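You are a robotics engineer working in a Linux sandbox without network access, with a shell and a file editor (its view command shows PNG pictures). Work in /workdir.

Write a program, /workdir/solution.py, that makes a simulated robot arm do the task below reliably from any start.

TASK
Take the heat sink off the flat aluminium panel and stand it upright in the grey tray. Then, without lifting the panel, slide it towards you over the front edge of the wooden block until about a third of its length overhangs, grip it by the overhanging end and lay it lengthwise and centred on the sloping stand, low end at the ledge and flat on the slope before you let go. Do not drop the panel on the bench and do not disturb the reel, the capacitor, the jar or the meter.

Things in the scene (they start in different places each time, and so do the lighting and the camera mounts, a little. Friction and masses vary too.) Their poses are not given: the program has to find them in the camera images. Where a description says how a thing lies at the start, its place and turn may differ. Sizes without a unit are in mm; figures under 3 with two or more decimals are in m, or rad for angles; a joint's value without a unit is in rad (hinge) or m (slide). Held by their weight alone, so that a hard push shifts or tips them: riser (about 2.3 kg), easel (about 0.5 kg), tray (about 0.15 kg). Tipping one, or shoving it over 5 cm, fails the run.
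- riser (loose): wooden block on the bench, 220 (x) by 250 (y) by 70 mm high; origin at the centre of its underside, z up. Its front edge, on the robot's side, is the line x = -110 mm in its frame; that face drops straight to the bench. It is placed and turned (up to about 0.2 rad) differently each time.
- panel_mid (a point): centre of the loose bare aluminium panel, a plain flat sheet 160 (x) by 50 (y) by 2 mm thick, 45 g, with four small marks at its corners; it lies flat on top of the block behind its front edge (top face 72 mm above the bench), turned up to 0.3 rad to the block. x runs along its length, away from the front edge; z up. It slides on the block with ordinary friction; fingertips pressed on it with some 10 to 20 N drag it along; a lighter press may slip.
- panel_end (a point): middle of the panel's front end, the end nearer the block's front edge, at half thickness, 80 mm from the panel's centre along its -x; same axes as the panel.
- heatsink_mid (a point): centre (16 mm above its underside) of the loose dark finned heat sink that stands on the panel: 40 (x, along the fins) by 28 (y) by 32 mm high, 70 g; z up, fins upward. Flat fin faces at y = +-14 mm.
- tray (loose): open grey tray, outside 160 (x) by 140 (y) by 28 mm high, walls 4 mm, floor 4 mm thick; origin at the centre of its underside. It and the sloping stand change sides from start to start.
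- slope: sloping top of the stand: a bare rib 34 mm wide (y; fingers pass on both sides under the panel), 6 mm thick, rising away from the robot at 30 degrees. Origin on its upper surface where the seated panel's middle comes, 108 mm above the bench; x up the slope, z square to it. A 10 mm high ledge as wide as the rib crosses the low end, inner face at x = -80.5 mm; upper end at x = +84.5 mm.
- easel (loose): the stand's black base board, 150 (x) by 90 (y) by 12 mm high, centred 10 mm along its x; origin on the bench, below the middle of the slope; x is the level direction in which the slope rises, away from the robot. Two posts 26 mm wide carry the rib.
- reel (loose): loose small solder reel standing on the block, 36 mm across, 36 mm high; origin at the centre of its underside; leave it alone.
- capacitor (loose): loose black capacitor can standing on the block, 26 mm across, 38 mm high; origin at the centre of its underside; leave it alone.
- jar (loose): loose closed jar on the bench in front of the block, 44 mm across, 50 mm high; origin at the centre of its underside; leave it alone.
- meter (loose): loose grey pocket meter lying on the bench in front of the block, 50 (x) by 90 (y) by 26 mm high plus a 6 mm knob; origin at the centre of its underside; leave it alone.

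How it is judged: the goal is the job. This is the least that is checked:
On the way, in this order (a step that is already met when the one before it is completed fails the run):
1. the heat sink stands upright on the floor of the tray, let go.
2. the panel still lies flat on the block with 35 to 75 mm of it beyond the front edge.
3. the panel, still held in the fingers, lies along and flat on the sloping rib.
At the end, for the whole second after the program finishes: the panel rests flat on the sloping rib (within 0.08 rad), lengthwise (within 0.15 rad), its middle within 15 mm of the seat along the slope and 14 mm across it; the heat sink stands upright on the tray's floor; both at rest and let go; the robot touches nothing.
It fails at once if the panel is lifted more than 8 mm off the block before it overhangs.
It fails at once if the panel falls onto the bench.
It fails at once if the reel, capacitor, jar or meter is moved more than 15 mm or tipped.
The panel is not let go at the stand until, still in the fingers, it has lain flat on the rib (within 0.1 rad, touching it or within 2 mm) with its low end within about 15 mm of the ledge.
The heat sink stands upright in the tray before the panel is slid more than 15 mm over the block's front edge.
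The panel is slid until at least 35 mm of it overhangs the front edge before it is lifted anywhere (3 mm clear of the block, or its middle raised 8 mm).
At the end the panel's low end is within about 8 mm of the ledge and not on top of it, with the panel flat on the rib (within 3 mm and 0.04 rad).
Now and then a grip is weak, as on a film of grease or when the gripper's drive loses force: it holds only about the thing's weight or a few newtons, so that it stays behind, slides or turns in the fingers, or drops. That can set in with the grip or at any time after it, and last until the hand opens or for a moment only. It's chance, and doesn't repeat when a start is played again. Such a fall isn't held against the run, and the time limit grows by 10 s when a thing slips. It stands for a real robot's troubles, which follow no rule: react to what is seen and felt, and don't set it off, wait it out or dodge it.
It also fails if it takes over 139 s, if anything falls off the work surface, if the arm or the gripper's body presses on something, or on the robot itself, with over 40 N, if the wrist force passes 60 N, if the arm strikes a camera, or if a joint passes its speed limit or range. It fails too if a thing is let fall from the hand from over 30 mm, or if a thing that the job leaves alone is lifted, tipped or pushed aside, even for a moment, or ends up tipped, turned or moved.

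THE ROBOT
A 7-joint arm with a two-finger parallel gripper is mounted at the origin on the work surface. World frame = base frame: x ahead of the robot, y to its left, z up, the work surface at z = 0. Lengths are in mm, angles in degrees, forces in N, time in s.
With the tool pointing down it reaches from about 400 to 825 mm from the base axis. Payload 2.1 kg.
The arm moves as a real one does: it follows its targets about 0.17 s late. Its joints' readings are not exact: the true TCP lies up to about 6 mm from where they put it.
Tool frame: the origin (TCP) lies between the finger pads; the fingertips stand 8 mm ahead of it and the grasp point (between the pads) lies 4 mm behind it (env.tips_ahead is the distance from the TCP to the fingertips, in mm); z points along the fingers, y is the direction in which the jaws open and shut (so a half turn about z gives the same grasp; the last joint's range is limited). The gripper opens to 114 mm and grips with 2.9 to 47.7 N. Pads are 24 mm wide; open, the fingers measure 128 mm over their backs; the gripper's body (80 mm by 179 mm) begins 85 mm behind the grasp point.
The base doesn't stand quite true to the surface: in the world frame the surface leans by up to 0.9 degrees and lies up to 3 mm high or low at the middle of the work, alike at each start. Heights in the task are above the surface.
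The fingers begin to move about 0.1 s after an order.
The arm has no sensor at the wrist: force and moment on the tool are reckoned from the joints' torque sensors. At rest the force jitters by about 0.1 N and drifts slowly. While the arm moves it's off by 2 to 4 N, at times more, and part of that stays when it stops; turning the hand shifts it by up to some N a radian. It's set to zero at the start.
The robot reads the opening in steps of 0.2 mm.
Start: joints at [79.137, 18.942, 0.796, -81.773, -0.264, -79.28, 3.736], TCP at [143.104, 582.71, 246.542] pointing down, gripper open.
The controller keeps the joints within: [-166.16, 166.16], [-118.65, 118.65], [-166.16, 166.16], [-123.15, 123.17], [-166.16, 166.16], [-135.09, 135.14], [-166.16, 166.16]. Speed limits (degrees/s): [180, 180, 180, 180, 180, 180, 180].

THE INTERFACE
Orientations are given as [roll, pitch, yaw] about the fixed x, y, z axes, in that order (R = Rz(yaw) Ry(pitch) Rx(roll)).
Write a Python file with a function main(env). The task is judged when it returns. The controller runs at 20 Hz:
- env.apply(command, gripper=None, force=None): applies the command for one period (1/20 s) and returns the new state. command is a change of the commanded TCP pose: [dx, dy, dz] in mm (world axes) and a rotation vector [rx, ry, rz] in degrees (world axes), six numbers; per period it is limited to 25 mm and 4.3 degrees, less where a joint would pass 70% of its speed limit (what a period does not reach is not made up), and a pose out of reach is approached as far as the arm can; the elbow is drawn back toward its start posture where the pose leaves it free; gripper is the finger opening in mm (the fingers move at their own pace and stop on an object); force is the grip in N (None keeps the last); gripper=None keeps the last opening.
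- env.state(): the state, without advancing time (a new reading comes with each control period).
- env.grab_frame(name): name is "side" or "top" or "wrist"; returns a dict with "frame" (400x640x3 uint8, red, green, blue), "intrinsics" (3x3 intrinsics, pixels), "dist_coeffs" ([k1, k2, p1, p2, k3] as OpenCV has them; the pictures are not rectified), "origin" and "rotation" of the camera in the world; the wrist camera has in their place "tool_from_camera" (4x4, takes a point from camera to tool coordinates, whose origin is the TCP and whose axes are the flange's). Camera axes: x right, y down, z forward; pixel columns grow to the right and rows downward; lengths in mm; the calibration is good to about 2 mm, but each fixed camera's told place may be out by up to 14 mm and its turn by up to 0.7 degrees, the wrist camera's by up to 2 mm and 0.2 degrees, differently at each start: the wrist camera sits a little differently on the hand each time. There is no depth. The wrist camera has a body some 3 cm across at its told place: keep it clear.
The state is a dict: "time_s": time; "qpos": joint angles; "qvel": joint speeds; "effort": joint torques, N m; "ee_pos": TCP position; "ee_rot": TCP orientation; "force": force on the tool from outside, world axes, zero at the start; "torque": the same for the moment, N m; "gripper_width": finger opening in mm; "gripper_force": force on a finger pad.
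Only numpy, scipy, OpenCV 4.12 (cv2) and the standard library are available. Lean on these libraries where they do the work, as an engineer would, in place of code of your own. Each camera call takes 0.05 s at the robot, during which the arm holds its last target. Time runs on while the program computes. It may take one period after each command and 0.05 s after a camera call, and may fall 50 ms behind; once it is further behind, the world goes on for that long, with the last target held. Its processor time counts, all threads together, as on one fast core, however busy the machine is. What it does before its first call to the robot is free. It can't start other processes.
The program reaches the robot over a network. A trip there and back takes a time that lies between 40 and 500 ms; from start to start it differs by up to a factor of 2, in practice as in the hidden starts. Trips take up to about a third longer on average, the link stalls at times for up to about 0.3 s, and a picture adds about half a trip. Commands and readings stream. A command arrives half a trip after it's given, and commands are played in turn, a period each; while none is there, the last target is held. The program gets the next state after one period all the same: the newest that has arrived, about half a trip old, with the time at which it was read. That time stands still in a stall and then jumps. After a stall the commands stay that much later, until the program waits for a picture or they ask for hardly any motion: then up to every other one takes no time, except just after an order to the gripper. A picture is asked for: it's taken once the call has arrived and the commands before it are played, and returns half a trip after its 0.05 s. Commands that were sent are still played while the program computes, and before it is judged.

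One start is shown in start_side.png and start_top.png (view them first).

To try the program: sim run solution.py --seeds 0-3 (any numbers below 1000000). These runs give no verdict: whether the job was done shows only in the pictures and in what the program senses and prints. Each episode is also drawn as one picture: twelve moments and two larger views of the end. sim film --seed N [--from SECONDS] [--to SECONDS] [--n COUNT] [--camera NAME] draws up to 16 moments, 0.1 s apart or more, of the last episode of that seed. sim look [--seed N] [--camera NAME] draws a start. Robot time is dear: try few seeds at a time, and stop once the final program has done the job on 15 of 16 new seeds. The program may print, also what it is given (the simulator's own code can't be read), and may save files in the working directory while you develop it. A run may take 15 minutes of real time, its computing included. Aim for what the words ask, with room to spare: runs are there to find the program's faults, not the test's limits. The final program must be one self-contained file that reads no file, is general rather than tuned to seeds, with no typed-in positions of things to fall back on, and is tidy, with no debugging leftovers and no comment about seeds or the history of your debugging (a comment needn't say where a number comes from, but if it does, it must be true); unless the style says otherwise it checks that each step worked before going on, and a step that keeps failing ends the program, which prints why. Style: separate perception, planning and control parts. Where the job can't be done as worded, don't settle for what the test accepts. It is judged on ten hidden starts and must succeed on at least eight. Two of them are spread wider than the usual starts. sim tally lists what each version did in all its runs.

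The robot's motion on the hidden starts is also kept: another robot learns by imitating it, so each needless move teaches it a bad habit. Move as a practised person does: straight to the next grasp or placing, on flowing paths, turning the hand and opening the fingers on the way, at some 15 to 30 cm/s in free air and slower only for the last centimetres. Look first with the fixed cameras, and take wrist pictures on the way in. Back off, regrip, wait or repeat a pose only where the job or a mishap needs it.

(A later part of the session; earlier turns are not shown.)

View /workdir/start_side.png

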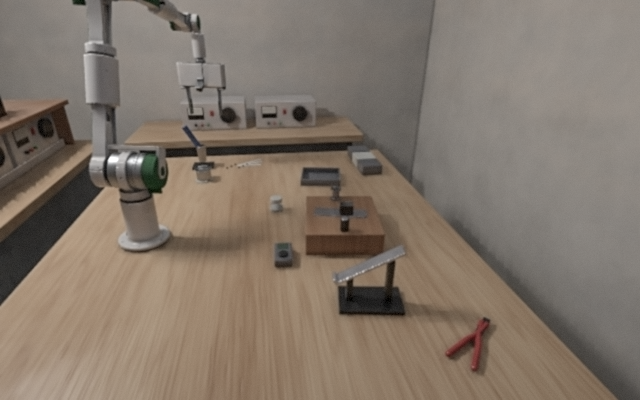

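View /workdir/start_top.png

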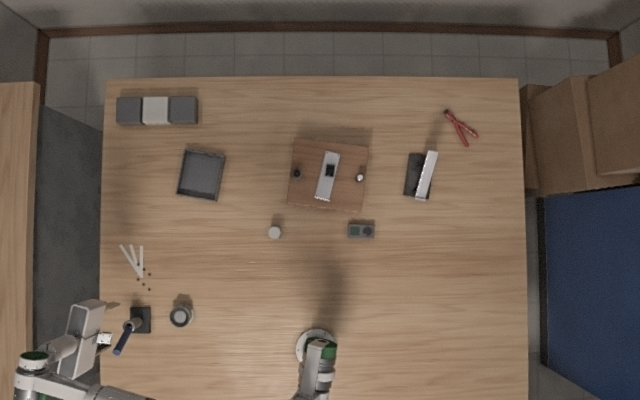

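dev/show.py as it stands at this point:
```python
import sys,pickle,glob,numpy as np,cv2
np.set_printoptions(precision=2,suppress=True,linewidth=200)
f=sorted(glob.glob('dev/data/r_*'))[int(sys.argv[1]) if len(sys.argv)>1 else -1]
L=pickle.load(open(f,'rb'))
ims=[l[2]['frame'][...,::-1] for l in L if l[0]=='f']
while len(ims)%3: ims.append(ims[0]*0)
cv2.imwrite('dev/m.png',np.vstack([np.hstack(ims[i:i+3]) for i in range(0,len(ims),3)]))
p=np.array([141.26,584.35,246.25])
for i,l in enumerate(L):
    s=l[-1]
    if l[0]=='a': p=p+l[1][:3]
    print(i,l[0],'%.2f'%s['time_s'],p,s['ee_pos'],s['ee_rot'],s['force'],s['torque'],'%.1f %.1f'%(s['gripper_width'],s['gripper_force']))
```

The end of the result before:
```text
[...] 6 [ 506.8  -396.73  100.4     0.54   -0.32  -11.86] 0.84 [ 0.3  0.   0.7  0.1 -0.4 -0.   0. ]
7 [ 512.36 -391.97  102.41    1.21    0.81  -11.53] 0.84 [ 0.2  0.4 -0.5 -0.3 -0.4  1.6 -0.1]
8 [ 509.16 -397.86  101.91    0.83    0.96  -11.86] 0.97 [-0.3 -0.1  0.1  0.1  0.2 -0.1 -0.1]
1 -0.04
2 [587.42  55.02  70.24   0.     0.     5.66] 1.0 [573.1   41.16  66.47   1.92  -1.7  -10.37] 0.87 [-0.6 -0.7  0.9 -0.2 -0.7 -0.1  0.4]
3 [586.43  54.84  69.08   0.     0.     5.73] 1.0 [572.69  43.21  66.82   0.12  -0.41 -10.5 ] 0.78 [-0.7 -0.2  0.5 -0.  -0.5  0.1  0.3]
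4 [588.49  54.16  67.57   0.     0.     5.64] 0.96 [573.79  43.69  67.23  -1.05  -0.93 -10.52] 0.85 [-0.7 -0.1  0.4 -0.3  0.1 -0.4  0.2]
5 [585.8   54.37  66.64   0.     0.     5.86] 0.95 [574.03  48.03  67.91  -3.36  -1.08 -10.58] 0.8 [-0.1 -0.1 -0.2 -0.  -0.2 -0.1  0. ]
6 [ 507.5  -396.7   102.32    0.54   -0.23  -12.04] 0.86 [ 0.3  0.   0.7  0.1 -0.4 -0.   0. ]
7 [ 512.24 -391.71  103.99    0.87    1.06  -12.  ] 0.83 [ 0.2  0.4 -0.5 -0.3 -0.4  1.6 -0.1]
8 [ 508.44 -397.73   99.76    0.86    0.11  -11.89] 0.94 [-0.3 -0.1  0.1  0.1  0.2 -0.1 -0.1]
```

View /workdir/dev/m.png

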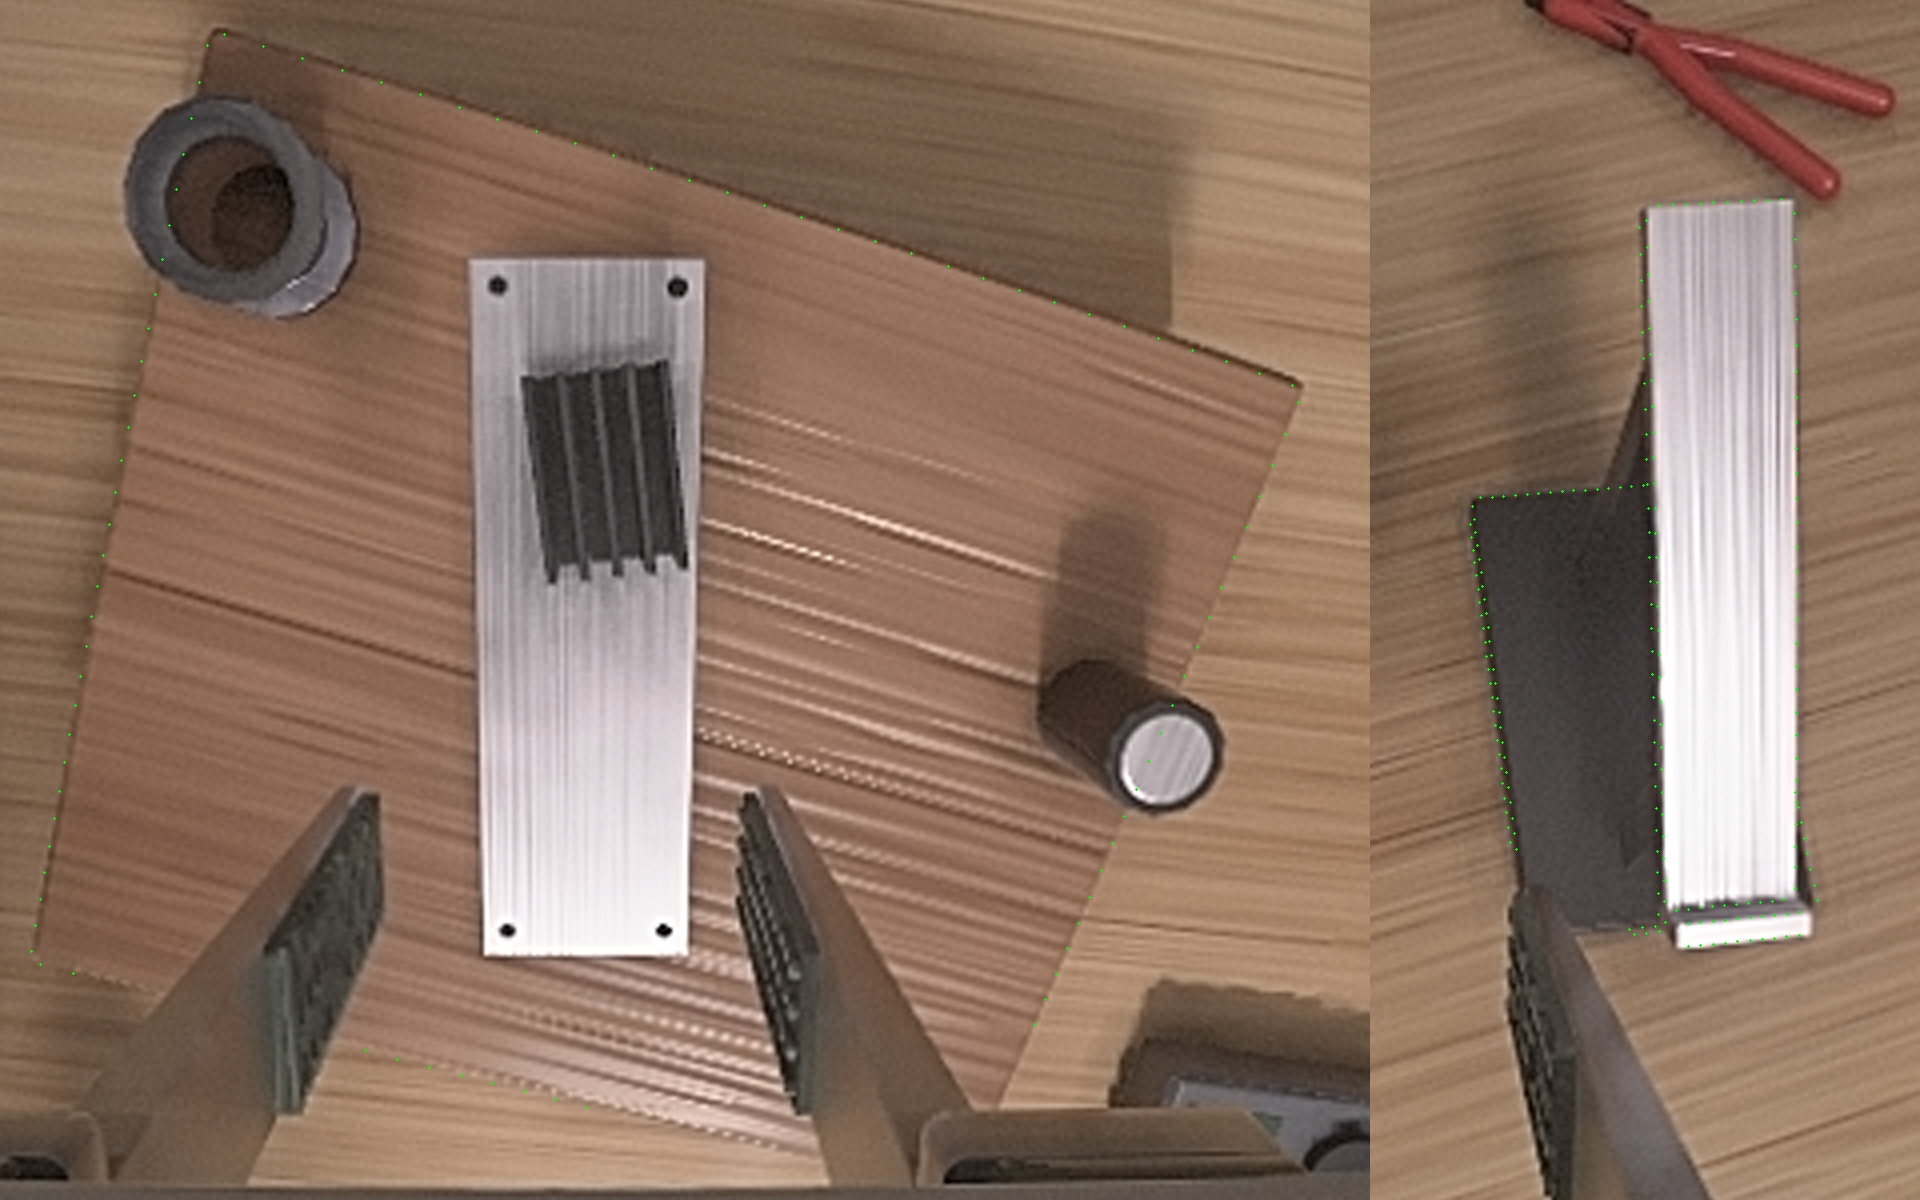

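```bash
cd /workdir; cat >> dev/a_perc.py <<'E'


def locate_sink(view, panel):
    return fit_edges(view, SINK, sink_on_panel(view, panel, 1.5), level(3, 0.1), windows=(4, 2.5))


def locate_tray(view, guess, held):
    cover = [Box(held, SINK[0].half + 3)]
    tray = fit_silhouette(view, view.grey, TRAY, guess, level(10, 0.08), cover)
    return fit_edges(view, TRAY, tray, level(4, 0.04, 5), cover)


def panel_in_hand(view, grip):
    """The held panel's pose in the tool frame, given how it was last known to be held."""
    pivot = relative(view.tool @ grip, view.tool)[:3, 3]
    shape = placed(PANEL, pose(*-pivot))
    found, support = fit_edges(view, shape, view.tool @ grip @ pose(*pivot), (3, 3, 2, 0.005, 0.04, 0.02))
    return relative(view.tool, found @ pose(*-pivot)), support
E
cat > dev/b_plan.py <<'E'


# ======================================================================================== planning

FAST, BRISK, CAREFUL, GENTLE = 280.0, 160.0, 70.0, 30.0  # mm/s
TIPS_AHEAD = 8.0
OVERHANG = PANEL_LENGTH / 3
SINK_OPENING, PRESS_OPENING, PANEL_OPENING = 54.0, 20.0, 72.0
SINK_GRIP, PANEL_GRIP, DRAG_PRESS = 22.0, 36.0, 14.0
CLEAR_OF_PARTS = 52.0  # height above the block at which a load passes over the reel and the capacitor
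SHOULDER_HEIGHT, WRIST_TO_TCP, SHORTEST_REACH = 214.0, 332.0, 520.0
DOWN = np.array([0.0, 0.0, -1.0])


@dataclass
class Leg:
    """A stretch of a path; the fingers are sent to the opening, if any, as it begins."""
    goal: np.ndarray
    speed: float
    opening: float = None


def hand_on(frame, x=0.0, z=0.0, lean=0.0):
    """Tool pose pointing down onto a frame, jaws along its y, the hand leaning towards its +x."""
    return frame @ pose(x=x, z=z) @ pose(roll=np.pi, pitch=lean)


def backed_off(tool, distance):
    return tool @ pose(z=-distance)


def sink_grasp(sink):
    """Across the flat faces and above the centre of mass, so that it hangs upright."""
    return hand_on(sink, z=3)


def sink_place(tray, near):
    """In the middle of the tray, turned as little as need be from the pose it comes from."""
    x, y, z = tray[:3, 3]
    return pose(x, y, z + TRAY_FLOOR + SINK_SIZE[2] / 2, yaw=yaw_of(near))


def overhang(block, panel):
    return BLOCK_FRONT - carry(relative(block, panel), (-PANEL_LENGTH / 2, 0, 0))[0]


def slide_goal(block, panel):
    """The panel square to the front edge with a third of it beyond."""
    _, y, z = relative(block, panel)[:3, 3]
    return block @ pose(BLOCK_FRONT - OVERHANG + PANEL_LENGTH / 2, y, z)


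def press_point(panel):
    """Fingertips on the panel just behind its middle, which stays over the block."""
    return hand_on(panel, x=8, z=1 + TIPS_AHEAD)


def seat(stand, gap=1.5, height=0.0):
    """The panel's pose on the rib, its low end the gap away from the ledge."""
    return stand @ SLOPE @ pose(LEDGE_FACE + gap + PANEL_LENGTH / 2, 0, 1 + height)


def choose_lean(stand):
    """How far the hand leans over the panel: a near stand needs more, or the elbow would fold to its stop."""
    for lean in np.radians([18, 22, 26, 30]):
        wrist = backed_off(hand_on(seat(stand), x=-50, lean=lean), WRIST_TO_TCP)[:3, 3]
        if np.linalg.norm(wrist - (0, 0, SHOULDER_HEIGHT)) > SHORTEST_REACH:
            break
    return lean


def panel_grasp(block, panel, lean):
    """Across the long edges, as near the middle as the fingers can be and stay clear of the block."""
    skew = abs(np.tan(yaw_of(relative(block, panel))))
    from_end = overhang(block, panel) - 22 - 45 * skew
    return hand_on(panel, x=from_end - PANEL_LENGTH / 2, lean=lean) @ pose(z=5)


def stand_viewpoint(stand, come_from):
    """The panel's pose beside and above the rib, from where the camera sees the stand past it."""
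    side = np.sign(relative(stand, come_from)[1, 3])
    return raised(seat(stand, gap=-5) @ pose(y=78 * side), 58)
E
cat > dev/c_ctrl.py <<'E'


# ========================================================================================= control

PERIOD = 0.05
TURN_RATE = np.radians(55)
START_POSITION = (143.104, 582.71, 246.542)


class Slipped(Exception):
    """The load is no longer held as it was."""


class Arm:
    """Streams smooth motions to the robot and keeps track of the commanded pose."""

    def __init__(self, env):
        self.env = env
        self.state = env.state()
        self.target = self.tool
        if np.linalg.norm(self.target[:3, 3] - START_POSITION) < 6:
            self.target = pose(*START_POSITION, roll=np.pi, yaw=yaw_of(self.target))
        self.forces = [self.state["force"]]
        self.load_width = None

    @property
    def tool(self):
        return pose_from_degrees(self.state["ee_pos"], self.state["ee_rot"])

    def step(self, target, opening=None, grip=None):
        turn = Rotation.from_matrix(target[:3, :3] @ self.target[:3, :3].T).as_rotvec(degrees=True)
        self.state = self.env.apply(np.r_[target[:3, 3] - self.target[:3, 3], turn], gripper=opening, force=grip)
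        self.target = target
        self.forces.append(self.state["force"])
        if self.load_width and self.state["gripper_width"] < self.load_width - 6:
            self.load_width = None
            raise Slipped("the fingers are empty")

    def hold(self, seconds):
        for _ in range(round(seconds / PERIOD)):
            self.step(self.target)

    def trajectory(self, legs):
        """Poses, one a period, along the legs with the corners rounded; each with the opening to order then."""
        start = Rotation.from_matrix(self.target[:3, :3])
        knots, times, orders = [np.r_[self.target[:3, 3], 0, 0, 0]], [0.0], {}
        for leg in legs:
            knots.append(np.r_[leg.goal[:3, 3], (Rotation.from_matrix(leg.goal[:3, :3]) * start.inv()).as_rotvec()])
            change = knots[-1] - knots[-2]
            if leg.opening is not None:
                orders[int(times[-1] / PERIOD) + 3] = leg.opening
            times.append(times[-1] + max(np.linalg.norm(change[:3]) / leg.speed,
                                         np.linalg.norm(change[3:]) / TURN_RATE, PERIOD))
        window = np.hanning(10)[1:-1]
        ticks = PERIOD * np.arange(2 - len(window), np.ceil(times[-1] / PERIOD) + len(window))
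        path = np.stack([np.convolve(np.interp(ticks, times, column), window / window.sum(), "valid")
                         for column in np.transpose(knots)], axis=1)
        frames = np.tile(np.eye(4), (len(path), 1, 1))
        frames[:, :3, 3] = path[:, :3]
        frames[:, :3, :3] = (Rotation.from_rotvec(path[:, 3:]) * start).as_matrix()
        return [(frame, orders.get(index)) for index, frame in enumerate(frames)]

    def move(self, *legs):
        for frame, opening in self.trajectory(legs):
            self.step(frame, opening)

    def look(self, camera="wrist", settle=0.2):
        self.hold(settle)
        shot = self.env.grab_frame(camera)
        self.state = self.env.state()
        return View(shot, self.state)

    def touch(self, direction, force, lead, travel=14.0):
        """Creep on until the force is felt; returns the force reading of the free hand, or None if nothing is met.

        The target never gets more than `lead` ahead of the last reading. The arm is springy, so this bounds
        the push however late the readings come."""
        free = np.median(self.forces[-12:], axis=0)
        start = self.target[:3, 3]
        for _ in range(round(8 / PERIOD)):
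            if (free - np.mean(self.forces[-2:], axis=0)) @ direction > force:
                return free
            if (self.target[:3, 3] - start) @ direction > travel:
                break
            ahead = (self.target[:3, 3] - self.state["ee_pos"]) @ direction
            self.step(shifted(self.target, direction * np.clip(lead - ahead, 0, 0.5)))
        return None

    def drag(self, goal, press, free):
        """Move level to the goal while trimming the height to keep pressing down."""
        trim = 0.0
        for frame, _ in self.trajectory([Leg(at_height(goal, self.target[2, 3]), CAREFUL)]):
            felt = self.state["force"][2] - free[2]
            trim += 0.12 * PERIOD * np.clip(felt - press, -8, 20)
            self.step(raised(frame, trim))

    def grip(self, width, force):
        """Close on a thing of the given width; tells whether it is firmly held."""
        self.hold(0.1)
        self.step(self.target, 0.0, force)
        for _ in range(round(1.8 / PERIOD)):
            self.step(self.target)
            if abs(self.state["gripper_width"] - width) < 3 and self.state["gripper_force"] > 0.6 * force:
                self.load_width = width
                return True
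        return False

    def release(self, opening):
        self.load_width = None
        self.step(self.target, opening)
        self.hold(0.25)
E
cat > dev/d_job.py <<'E'


# ============================================================================================= job

def six(T): return np.round(np.r_[T[:3,3],Rotation.from_matrix(T[:3,:3]).as_euler('xyz',degrees=True)],1).tolist()

def main(env):
    arm = Arm(env)
    def say(*a): print('%.1f'%arm.state['time_s'],*a)
    sc = survey(arm.look("top", 0))
    hover = hand_on(at_height(sc.sink, 165)) @ pose(x=-30)
    hover[:3,:3]=hand_on(sc.panel)[:3,:3]
    arm.move(Leg(hover, FAST, SINK_OPENING))
    v = arm.look()
    panel, s = locate_panel(v, sc.panel, 36); off = panel[:3,3]-sc.panel[:3,3]
    block, s2 = locate_block(v, shifted(sc.block, off), panel)
    sink, s3 = locate_sink(v, panel)
    off = block[:3,3]-sc.block[:3,3]
    say('panel',six(panel),round(s,2),'block',six(block),round(s2,2),'sink',six(sink),round(s3,2),'off',off.round(1))
    tray, stand = shifted(sc.tray, off), shifted(sc.stand, off)
    g = sink_grasp(sink)
    arm.move(Leg(raised(g, 35), BRISK), Leg(g, CAREFUL))
    say('grip', arm.grip(28, SINK_GRIP), arm.state['gripper_width'], arm.state['gripper_force'])
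    held = relative(g, sink)
    up = raised(g, CLEAR_OF_PARTS+6)
    place = sink_grasp(sink_place(tray, sink))
    arm.move(Leg(up, BRISK), Leg(at_height(place, up[2,3]-10), FAST))
    v = arm.look()
    tray, s = locate_tray(v, tray, v.tool @ held)
    say('tray', six(tray), round(s,2), arm.state['gripper_force'])
    place = sink_grasp(sink_place(tray, sink))
    arm.move(Leg(raised(place, 12), BRISK), Leg(raised(place,-0.5), GENTLE))
    f = arm.touch(DOWN, 3.5, 2.5)
    say('down', f is not None, 'dz', round(arm.tool[2,3]-place[2,3],1))
    arm.release(SINK_OPENING-6)
    v = arm.look(settle=0)
    p = press_point(panel)
    high = block[2,3]+BLOCK_TOP+CLEAR_OF_PARTS+TIPS_AHEAD
    arm.move(Leg(raised(arm.target, 45), BRISK), Leg(at_height(arm.target, high), FAST), Leg(at_height(p, high), FAST, PRESS_OPENING), Leg(raised(p, 10), BRISK), Leg(raised(p,-1), GENTLE))
    f = arm.touch(DOWN, 7, 3.2)
    dz=arm.tool[2,3]-p[2,3]
    say('press', f is not None, 'dz', round(dz,1))
    goal = slide_goal(block, panel)
    arm.drag(press_point(goal), DRAG_PRESS, f)
    lean = choose_lean(stand)
    g = panel_grasp(block, goal, lean)
    arm.hold(0.1)
    arm.move(Leg(raised(arm.target, 18), BRISK), Leg(backed_off(g, 55), BRISK, PANEL_OPENING))
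    v = arm.look()
    panel, s = locate_panel(v, goal, 30)
    block, s2 = locate_block(v, block, panel)
    say('panel',six(panel),round(s,2),'goal',six(goal),'block',six(block),round(s2,2),'overhang',round(overhang(block,panel),1),'lean',round(np.degrees(lean)))
    g = panel_grasp(block, panel, lean)
    arm.move(Leg(backed_off(g, 22), BRISK), Leg(g, CAREFUL))
    say('grip', arm.grip(50, PANEL_GRIP), arm.state['gripper_width'], arm.state['gripper_force'])
    held = relative(arm.tool, panel)
    arm.move(Leg(raised(g, CLEAR_OF_PARTS+6), BRISK))
    v = arm.look(settle=0)
    h2, s = panel_in_hand(v, held); say('in hand', six(relative(held,h2)), round(s,2))
    tool_for = lambda p: p @ np.linalg.inv(held)
    arm.move(Leg(tool_for(stand_viewpoint(stand, panel)), FAST))
    v = arm.look()
    h2, s = panel_in_hand(v, held); say('in hand', six(relative(held,h2)), round(s,2))
    held = h2
    st, s = locate_stand(v, stand, v.tool @ held); say('stand', six(st), round(s,2), six(relative(stand, st)))
    stand = st
    arm.move(Leg(tool_for(seat(stand, 12, 36)), BRISK), Leg(tool_for(seat(stand, 7, 8)), CAREFUL), Leg(tool_for(seat(stand, 2, 0)), GENTLE))
    f = arm.touch(-seat(stand)[:3,2], 3, 2.0)
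    say('rib', f is not None, six(relative(seat(stand,0), arm.tool @ held)))
    v = arm.look(settle=0)
    h2, s = panel_in_hand(v, held); say('in hand', six(relative(held,h2)), round(s,2), arm.state['force']-f)
    arm.release(PANEL_OPENING)
    arm.move(Leg(backed_off(arm.target, 70), BRISK))
    v = arm.look()
E
cat > dev/build.sh <<'E'
cd /workdir; cat dev/a_perc.py dev/b_plan.py dev/c_ctrl.py dev/d_job.py > solution.py; cat solution.py dev/rec.py > dev/run.py
E
sh dev/build.sh; sim run dev/run.py --seeds 5
```

```text
seed 5: ran (30.93 s, 0.19 s of it while the program computed)
  peaks (forces smoothed over 0.04 s; joint_speed as a share of its limit): {'wrist_N': 26.94, 'joint_speed': 0.38}
  printed:
    4.6 panel [702.9, 19.9, 67.8, 0.0, 0.0, -9.6] 1.0 block [682.9, 10.4, -3.2, 0.0, 0.0, -6.5] 0.52 sink [717.0, 19.3, 84.8, 0.0, 0.0, -6.2] 0.88 off [ 3.9 -2.  -3.2]
    6.7 grip True 27.948 21.934683322906494
    9.8 tray [487.2, -356.3, -16.0, 0.0, 0.0, -10.0] 0.99 21.933566629886627
    11.5 down True dz 6.7
    16.1 press True dz 2.3
    19.7 panel [596.2, 31.1, 69.4, 0.0, 0.0, -6.7] 1.0 goal [601.4, 31.4, 67.8, 0.0, 0.0, -6.5] block [685.8, 11.6, -1.6, 0.0, 0.0, -5.6] 0.69 overhang 61.0 lean 18
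    21.4 grip True 48.959999999999994 35.98423381336033
    22.8 in hand [0.6, -1.2, -1.4, 0.0, -0.1, -0.7] 1.0
    24.8 in hand [0.4, -1.2, -2.0, -0.0, 0.4, -0.6] 1.0
    24.8 stand [559.2, 317.1, -1.8, 0.0, 0.1, -16.9] 0.81 [1.7, -4.6, 1.4, 0.0, 0.1, -0.8]
    26.8 rib True [3.8, 0.7, 1.8, 0.1, -0.1, 0.2]
    27.5 in hand [1.9, -0.3, 0.5, 0.0, 1.0, 0.2] 0.95 [-2.55306355  1.54491965  8.03310001]
    LOG /workdir/dev/data/r_1799220834364.pkl
seed 5 drawn, picture: /workdir/pics/film_4_5.png
1 run
```

```bash
cd /workdir; python3 dev/show.py > dev/log.txt; awk '$3>9.7 && $3<19 && (NR%3==0 || $2=="f")' dev/log.txt | cut -c1-170
```

View /workdir/dev/m.png

```text
160 f 9.81 [ 483.96 -350.63  135.5 ] [ 487.06 -350.77  136.63] [179.99  -0.08  -5.96] [ 4.87 -1.41  0.19] [-0.37 -1.56 -0.77] 27.9 21.9
161 a 9.87 [ 483.96 -350.63  135.3 ] [ 487.45 -350.19  136.32] [-179.98   -0.07   -5.93] [ 4.93 -1.61  0.29] [-0.5  -1.45 -0.64] 27.9 21.9
164 a 10.02 [ 484.05 -350.88  128.08] [ 486.7  -351.17  135.94] [-180.     -0.03   -6.04] [ 5.57 -2.39 -0.53] [-0.76 -1.77 -0.77] 27.9 21.9
167 a 10.17 [ 484.3  -351.59  107.52] [ 486.22 -351.77  135.8 ] [-179.99   -0.02   -6.12] [ 5.76 -2.   -1.11] [-0.72 -1.9  -0.87] 27.9 21.9
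170 a 10.32 [ 484.59 -352.42   83.54] [ 485.86 -352.24  135.73] [180.    -0.01  -6.18] [ 6.03 -2.33 -1.05] [-0.76 -1.99 -0.9 ] 27.9 21.9
173 a 10.47 [ 484.88 -353.24   59.55] [ 485.91 -352.77  133.14] [179.97  -0.05  -6.21] [ 5.49 -0.98  0.19] [-0.25 -1.7  -0.9 ] 27.9 21.9
176 a 10.61 [ 485.16 -354.05   36.04] [ 486.17 -353.12  121.29] [179.97  -0.05  -6.21] [ 4.24 -2.11  0.46] [-0.51 -1.3  -0.59] 27.9 21.9
179 a 10.77 [ 485.34 -354.56   19.45] [ 486.28 -353.64   98.79] [180.     0.01  -6.23] [ 4.11 -2.21  1.2 ] [-0.41 -1.07 -0.49] 27.9 21.9
182 a 10.92 [ 485.37 -354.65   12.89] [ 486.53 -354.5    75.22] [179.99   0.03  -6.22] [ 4.24 -2.24  0.8 ] [-0.5  -1.26 -0.57] 27.9 21.9
185 a 11.07 [ 485.37 -354.65    8.63] [ 486.83 -355.38   52.23] [179.98   0.02  -6.2 ] [ 5.3  -1.99 -0.14] [-0.58 -1.64 -0.76] 27.9 21.9
188 a 11.22 [ 485.37 -354.65    6.44] [ 486.97 -355.88   31.53] [180.     0.03  -6.2 ] [ 5.3  -2.86 -0.06] [-0.73 -1.59 -0.69] 27.9 21.9
191 a 11.37 [ 485.37 -354.65    6.23] [ 487.14 -356.02   18.77] [-179.97    0.01   -6.19] [ 5.06 -1.86 -1.3 ] [-0.65 -1.68 -0.77] 27.9 21.9
194 a 11.52 [ 485.37 -354.65    6.23] [ 487.32 -356.33   13.69] [-179.99    0.02   -6.15] [ 5.14 -1.6   8.95] [-0.38 -1.47 -0.63] 27.9 21.9
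197 a 11.67 [ 485.37 -354.65    6.23] [ 487.32 -356.33   13.55] [-179.96    0.08   -6.15] [ 2.96  1.24 19.32] [ 0.4  -0.91 -0.69] 27.9 22.0
200 a 11.82 [ 485.37 -354.65    6.23] [ 487.32 -356.35   13.52] [-179.95    0.11   -6.15] [ 0.82  2.44 23.14] [ 0.68 -0.47 -0.62] 27.9 22.0
201 f 12.47 [ 485.37 -354.65    6.23] [ 485.94 -360.86    8.17] [179.63  -0.02  -6.18] [ 4.11 -2.82  6.28] [-0.68 -1.36 -0.64] 47.9 3.3
203 a 12.56 [ 485.37 -354.65    7.38] [ 485.97 -360.87    8.18] [179.63  -0.02  -6.18] [ 3.89 -2.92  6.33] [-0.68 -1.33 -0.62] 47.9 3.3
206 a 12.72 [ 485.37 -354.65   19.38] [ 485.94 -360.88    8.17] [179.63  -0.02  -6.18] [ 3.81 -3.01  6.64] [-0.69 -1.31 -0.62] 47.9 3.4
209 a 12.87 [ 485.37 -354.65   43.74] [ 485.95 -360.87    8.16] [179.63  -0.02  -6.18] [ 3.97 -2.97  6.61] [-0.67 -1.31 -0.61] 47.9 3.4
212 a 13.02 [ 485.37 -354.65   78.08] [ 485.95 -360.85    8.15] [179.63  -0.01  -6.18] [ 4.02 -3.16  6.8 ] [-0.67 -1.34 -0.62] 47.9 3.5
215 a 13.17 [ 488.44 -349.51  113.49] [ 485.46 -356.83    8.55] [-179.77    0.09   -6.62] [ 6.3  -0.47 -1.38] [-0.68 -1.69 -0.6 ] 47.9 0.0
218 a 13.32 [ 503.48 -324.29  126.14] [ 484.17 -352.24   23.  ] [-179.56    0.59   -6.21] [ 5.81 -1.72 -1.55] [-0.81 -1.96 -0.88] 47.9 0.0
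221 a 13.46 [ 524.8  -288.53  126.5 ] [ 487.2  -355.31   49.86] [-179.9     0.04   -6.23] [ 5.32 -1.94 -1.5 ] [-0.8  -1.71 -0.72] 47.9 0.0
224 a 13.62 [ 546.31 -252.46  126.5 ] [ 488.2  -354.7    86.67] [-179.94   -0.02   -6.32] [ 5.06 -3.13 -0.18] [-1.05 -1.7  -0.65] 47.9 0.0
227 a 13.77 [ 567.82 -216.39  126.5 ] [ 491.94 -347.86  114.01] [179.84  -0.03  -6.94] [ 4.71 -2.94 -0.11] [-0.87 -1.72 -0.77] 39.6 0.0
230 a 13.92 [ 589.33 -180.31  126.5 ] [ 510.07 -318.32  123.11] [179.96  -0.03  -6.99] [ 3.38 -3.39  0.55] [-0.91 -1.16 -0.43] 22.4 0.0
233 a 14.06 [ 610.84 -144.24  126.5 ] [ 532.16 -281.63  124.48] [-179.9    -0.05   -6.91] [ 4.36 -3.86 -0.32] [-1.2  -1.37 -0.41] 20.2 0.0
236 a 14.22 [ 632.35 -108.17  126.5 ] [ 554.61 -244.35  127.17] [-179.97   -0.22   -7.42] [ 4.45 -2.55  0.69] [-0.74 -1.5  -0.66] 20.0 0.0
239 a 14.36 [653.86 -72.09 126.5 ] [ 575.1  -210.26  128.01] [-179.96   -0.29   -7.91] [ 4.06 -3.07 -0.25] [-1.04 -1.32 -0.47] 20.0 0.0
242 a 14.52 [675.37 -36.02 126.5 ] [ 597.74 -172.19  128.14] [-179.94   -0.29   -8.24] [ 3.54 -2.16  0.92] [-0.61 -1.09 -0.48] 20.0 0.0
245 a 14.67 [696.    -1.42 125.52] [ 619.23 -136.13  128.21] [-179.92   -0.29   -8.56] [ 3.33 -3.32 -0.39] [-1.1  -1.09 -0.33] 20.0 0.0
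248 a 14.82 [707.53  17.91 114.38] [ 640.72 -100.04  128.25] [-179.9    -0.28   -8.88] [ 3.79 -2.79  1.07] [-0.58 -1.13 -0.51] 20.0 0.0
251 a 14.97 [708.93  20.25  94.39] [662.22 -63.96 128.32] [-179.89   -0.27   -9.2 ] [ 4.19 -2.54  0.62] [-0.71 -1.25 -0.55] 20.0 0.0
254 a 15.12 [708.93  20.25  83.33] [683.64 -27.99 128.19] [-179.86   -0.28   -9.5 ] [ 3.21 -3.66  0.56] [-1.12 -1.   -0.28] 20.0 0.0
257 a 15.27 [708.93  20.25  78.65] [701.23   2.73 123.86] [-179.78   -0.31   -9.62] [ 4.47 -1.85  0.17] [-0.74 -1.41 -0.62] 20.0 0.0
260 a 15.42 [708.93  20.25  75.94] [708.38  15.93 108.64] [-179.89   -0.09   -9.59] [ 4.75 -2.64  0.07] [-0.76 -1.47 -0.67] 20.0 0.0
263 a 15.57 [708.93  20.25  75.5 ] [712.15  19.19  93.76] [-179.85   -0.21   -9.57] [ 5.37 -2.55 -0.38] [-0.88 -1.7  -0.76] 20.0 0.0
266 a 15.71 [708.93  20.25  75.5 ] [711.71  18.35  84.41] [-179.96   -0.12   -9.63] [ 4.24 -3.02  0.59] [-0.77 -1.27 -0.55] 20.0 0.0
269 a 15.87 [708.93  20.25  75.5 ] [711.35  18.02  79.23] [179.98  -0.08  -9.64] [ 4.33 -1.11  6.3 ] [-0.08 -1.3  -0.75] 20.0 3.3
272 a 16.02 [708.93  20.25  75.5 ] [711.33  18.    79.15] [179.96  -0.09  -9.59] [ 4.15 -1.44  7.22] [-0.18 -1.18 -0.65] 20.0 3.2
275 a 16.17 [708.43  20.31  75.42] [711.34  18.01  79.16] [179.95  -0.1   -9.59] [ 3.95 -1.52  7.8 ] [-0.22 -1.2  -0.64] 20.0 3.4
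278 a 16.32 [703.21  20.92  75.3 ] [711.32  18.02  79.13] [179.95  -0.11  -9.6 ] [ 3.96 -1.61  7.94] [-0.2  -1.23 -0.65] 20.0 3.6
281 a 16.47 [693.28  22.09  75.19] [711.32  18.03  79.13] [179.96  -0.13  -9.6 ] [ 4.11 -1.53  8.31] [-0.24 -1.29 -0.68] 20.0 3.8
284 a 16.61 [682.86  23.32  75.08] [711.33  18.02  79.13] [179.96  -0.14  -9.59] [ 4.1  -1.71  8.38] [-0.21 -1.3  -0.7 ] 20.0 3.8
287 a 16.77 [672.43  24.54  75.01] [711.28  18.02  79.02] [179.97  -0.34  -9.56] [ 3.94 -2.53 14.54] [-0.35 -1.14 -0.57] 20.0 6.5
290 a 16.92 [662.    25.77  75.  ] [708.04  17.89  79.06] [179.94  -0.85  -9.32] [ 8.2  -2.4  11.99] [-0.47 -2.31 -0.86] 20.0 5.6
293 a 17.06 [651.57  27.    74.95] [699.34  17.88  79.05] [179.75  -0.9   -8.95] [ 7.07 -3.19 10.46] [-1.   -2.   -0.52] 20.0 5.5
296 a 17.22 [641.14  28.22  74.9 ] [688.59  18.52  79.  ] [179.71  -0.91  -8.63] [ 8.63 -1.51 10.64] [-0.4  -2.47 -0.97] 20.0 5.6
299 a 17.37 [630.71  29.45  74.83] [678.24  19.08  78.94] [179.71  -0.9   -8.37] [ 8.   -2.08 11.43] [-0.44 -2.31 -0.85] 20.0 5.6
302 a 17.52 [620.29  30.67  74.77] [667.89  19.57  78.88] [179.71  -0.9   -8.11] [ 8.82 -2.55 10.34] [-0.78 -2.57 -0.89] 20.0 5.6
305 a 17.66 [611.17  31.75  74.71] [658.07  20.55  78.84] [179.69  -0.9   -7.8 ] [ 8.1  -2.91 10.84] [-0.79 -2.37 -0.8 ] 20.0 5.6
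308 a 17.81 [607.66  32.16  74.64] [647.71  21.79  78.79] [179.69  -0.9   -7.49] [ 7.3  -2.7  10.71] [-0.76 -2.13 -0.66] 20.0 5.7
311 a 17.97 [607.5   32.18  74.6 ] [636.77  23.16  78.74] [179.69  -0.9   -7.14] [ 8.3  -2.13 10.73] [-0.56 -2.42 -0.87] 20.0 5.7
314 a 18.12 [607.5   32.18  75.75] [626.72  24.45  78.68] [179.69  -0.9   -6.83] [ 7.67 -3.37 11.34] [-0.88 -2.18 -0.64] 20.0 5.7
317 a 18.26 [605.26  32.43  86.11] [619.9   25.36  78.65] [179.69  -0.89  -6.62] [ 8.06 -2.85 11.42] [-0.81 -2.37 -0.77] 20.0 5.7
320 a 18.42 [593.07  33.81 100.06] [617.17  25.7   78.64] [179.69  -0.91  -6.54] [ 7.95 -2.16 12.2 ] [-0.43 -2.22 -0.79] 20.0 5.8
323 a 18.56 [575.91  35.76 109.92] [616.56  25.77  78.66] [179.7   -0.9   -6.52] [ 8.03 -2.24 11.29] [-0.47 -2.18 -0.78] 20.0 5.4
326 a 18.72 [567.29  36.73 114.65] [610.25  27.43  78.76] [179.88   0.14  -6.65] [ 6.44 -3.12  2.83] [-0.76 -1.94 -0.83] 20.0 1.2
329 a 18.87 [566.54  36.82 115.06] [597.83  31.17  88.4 ] [179.79   3.52  -6.36] [ 5.62 -1.98 -0.54] [-0.8  -1.95 -0.85] 28.4 0.0
```

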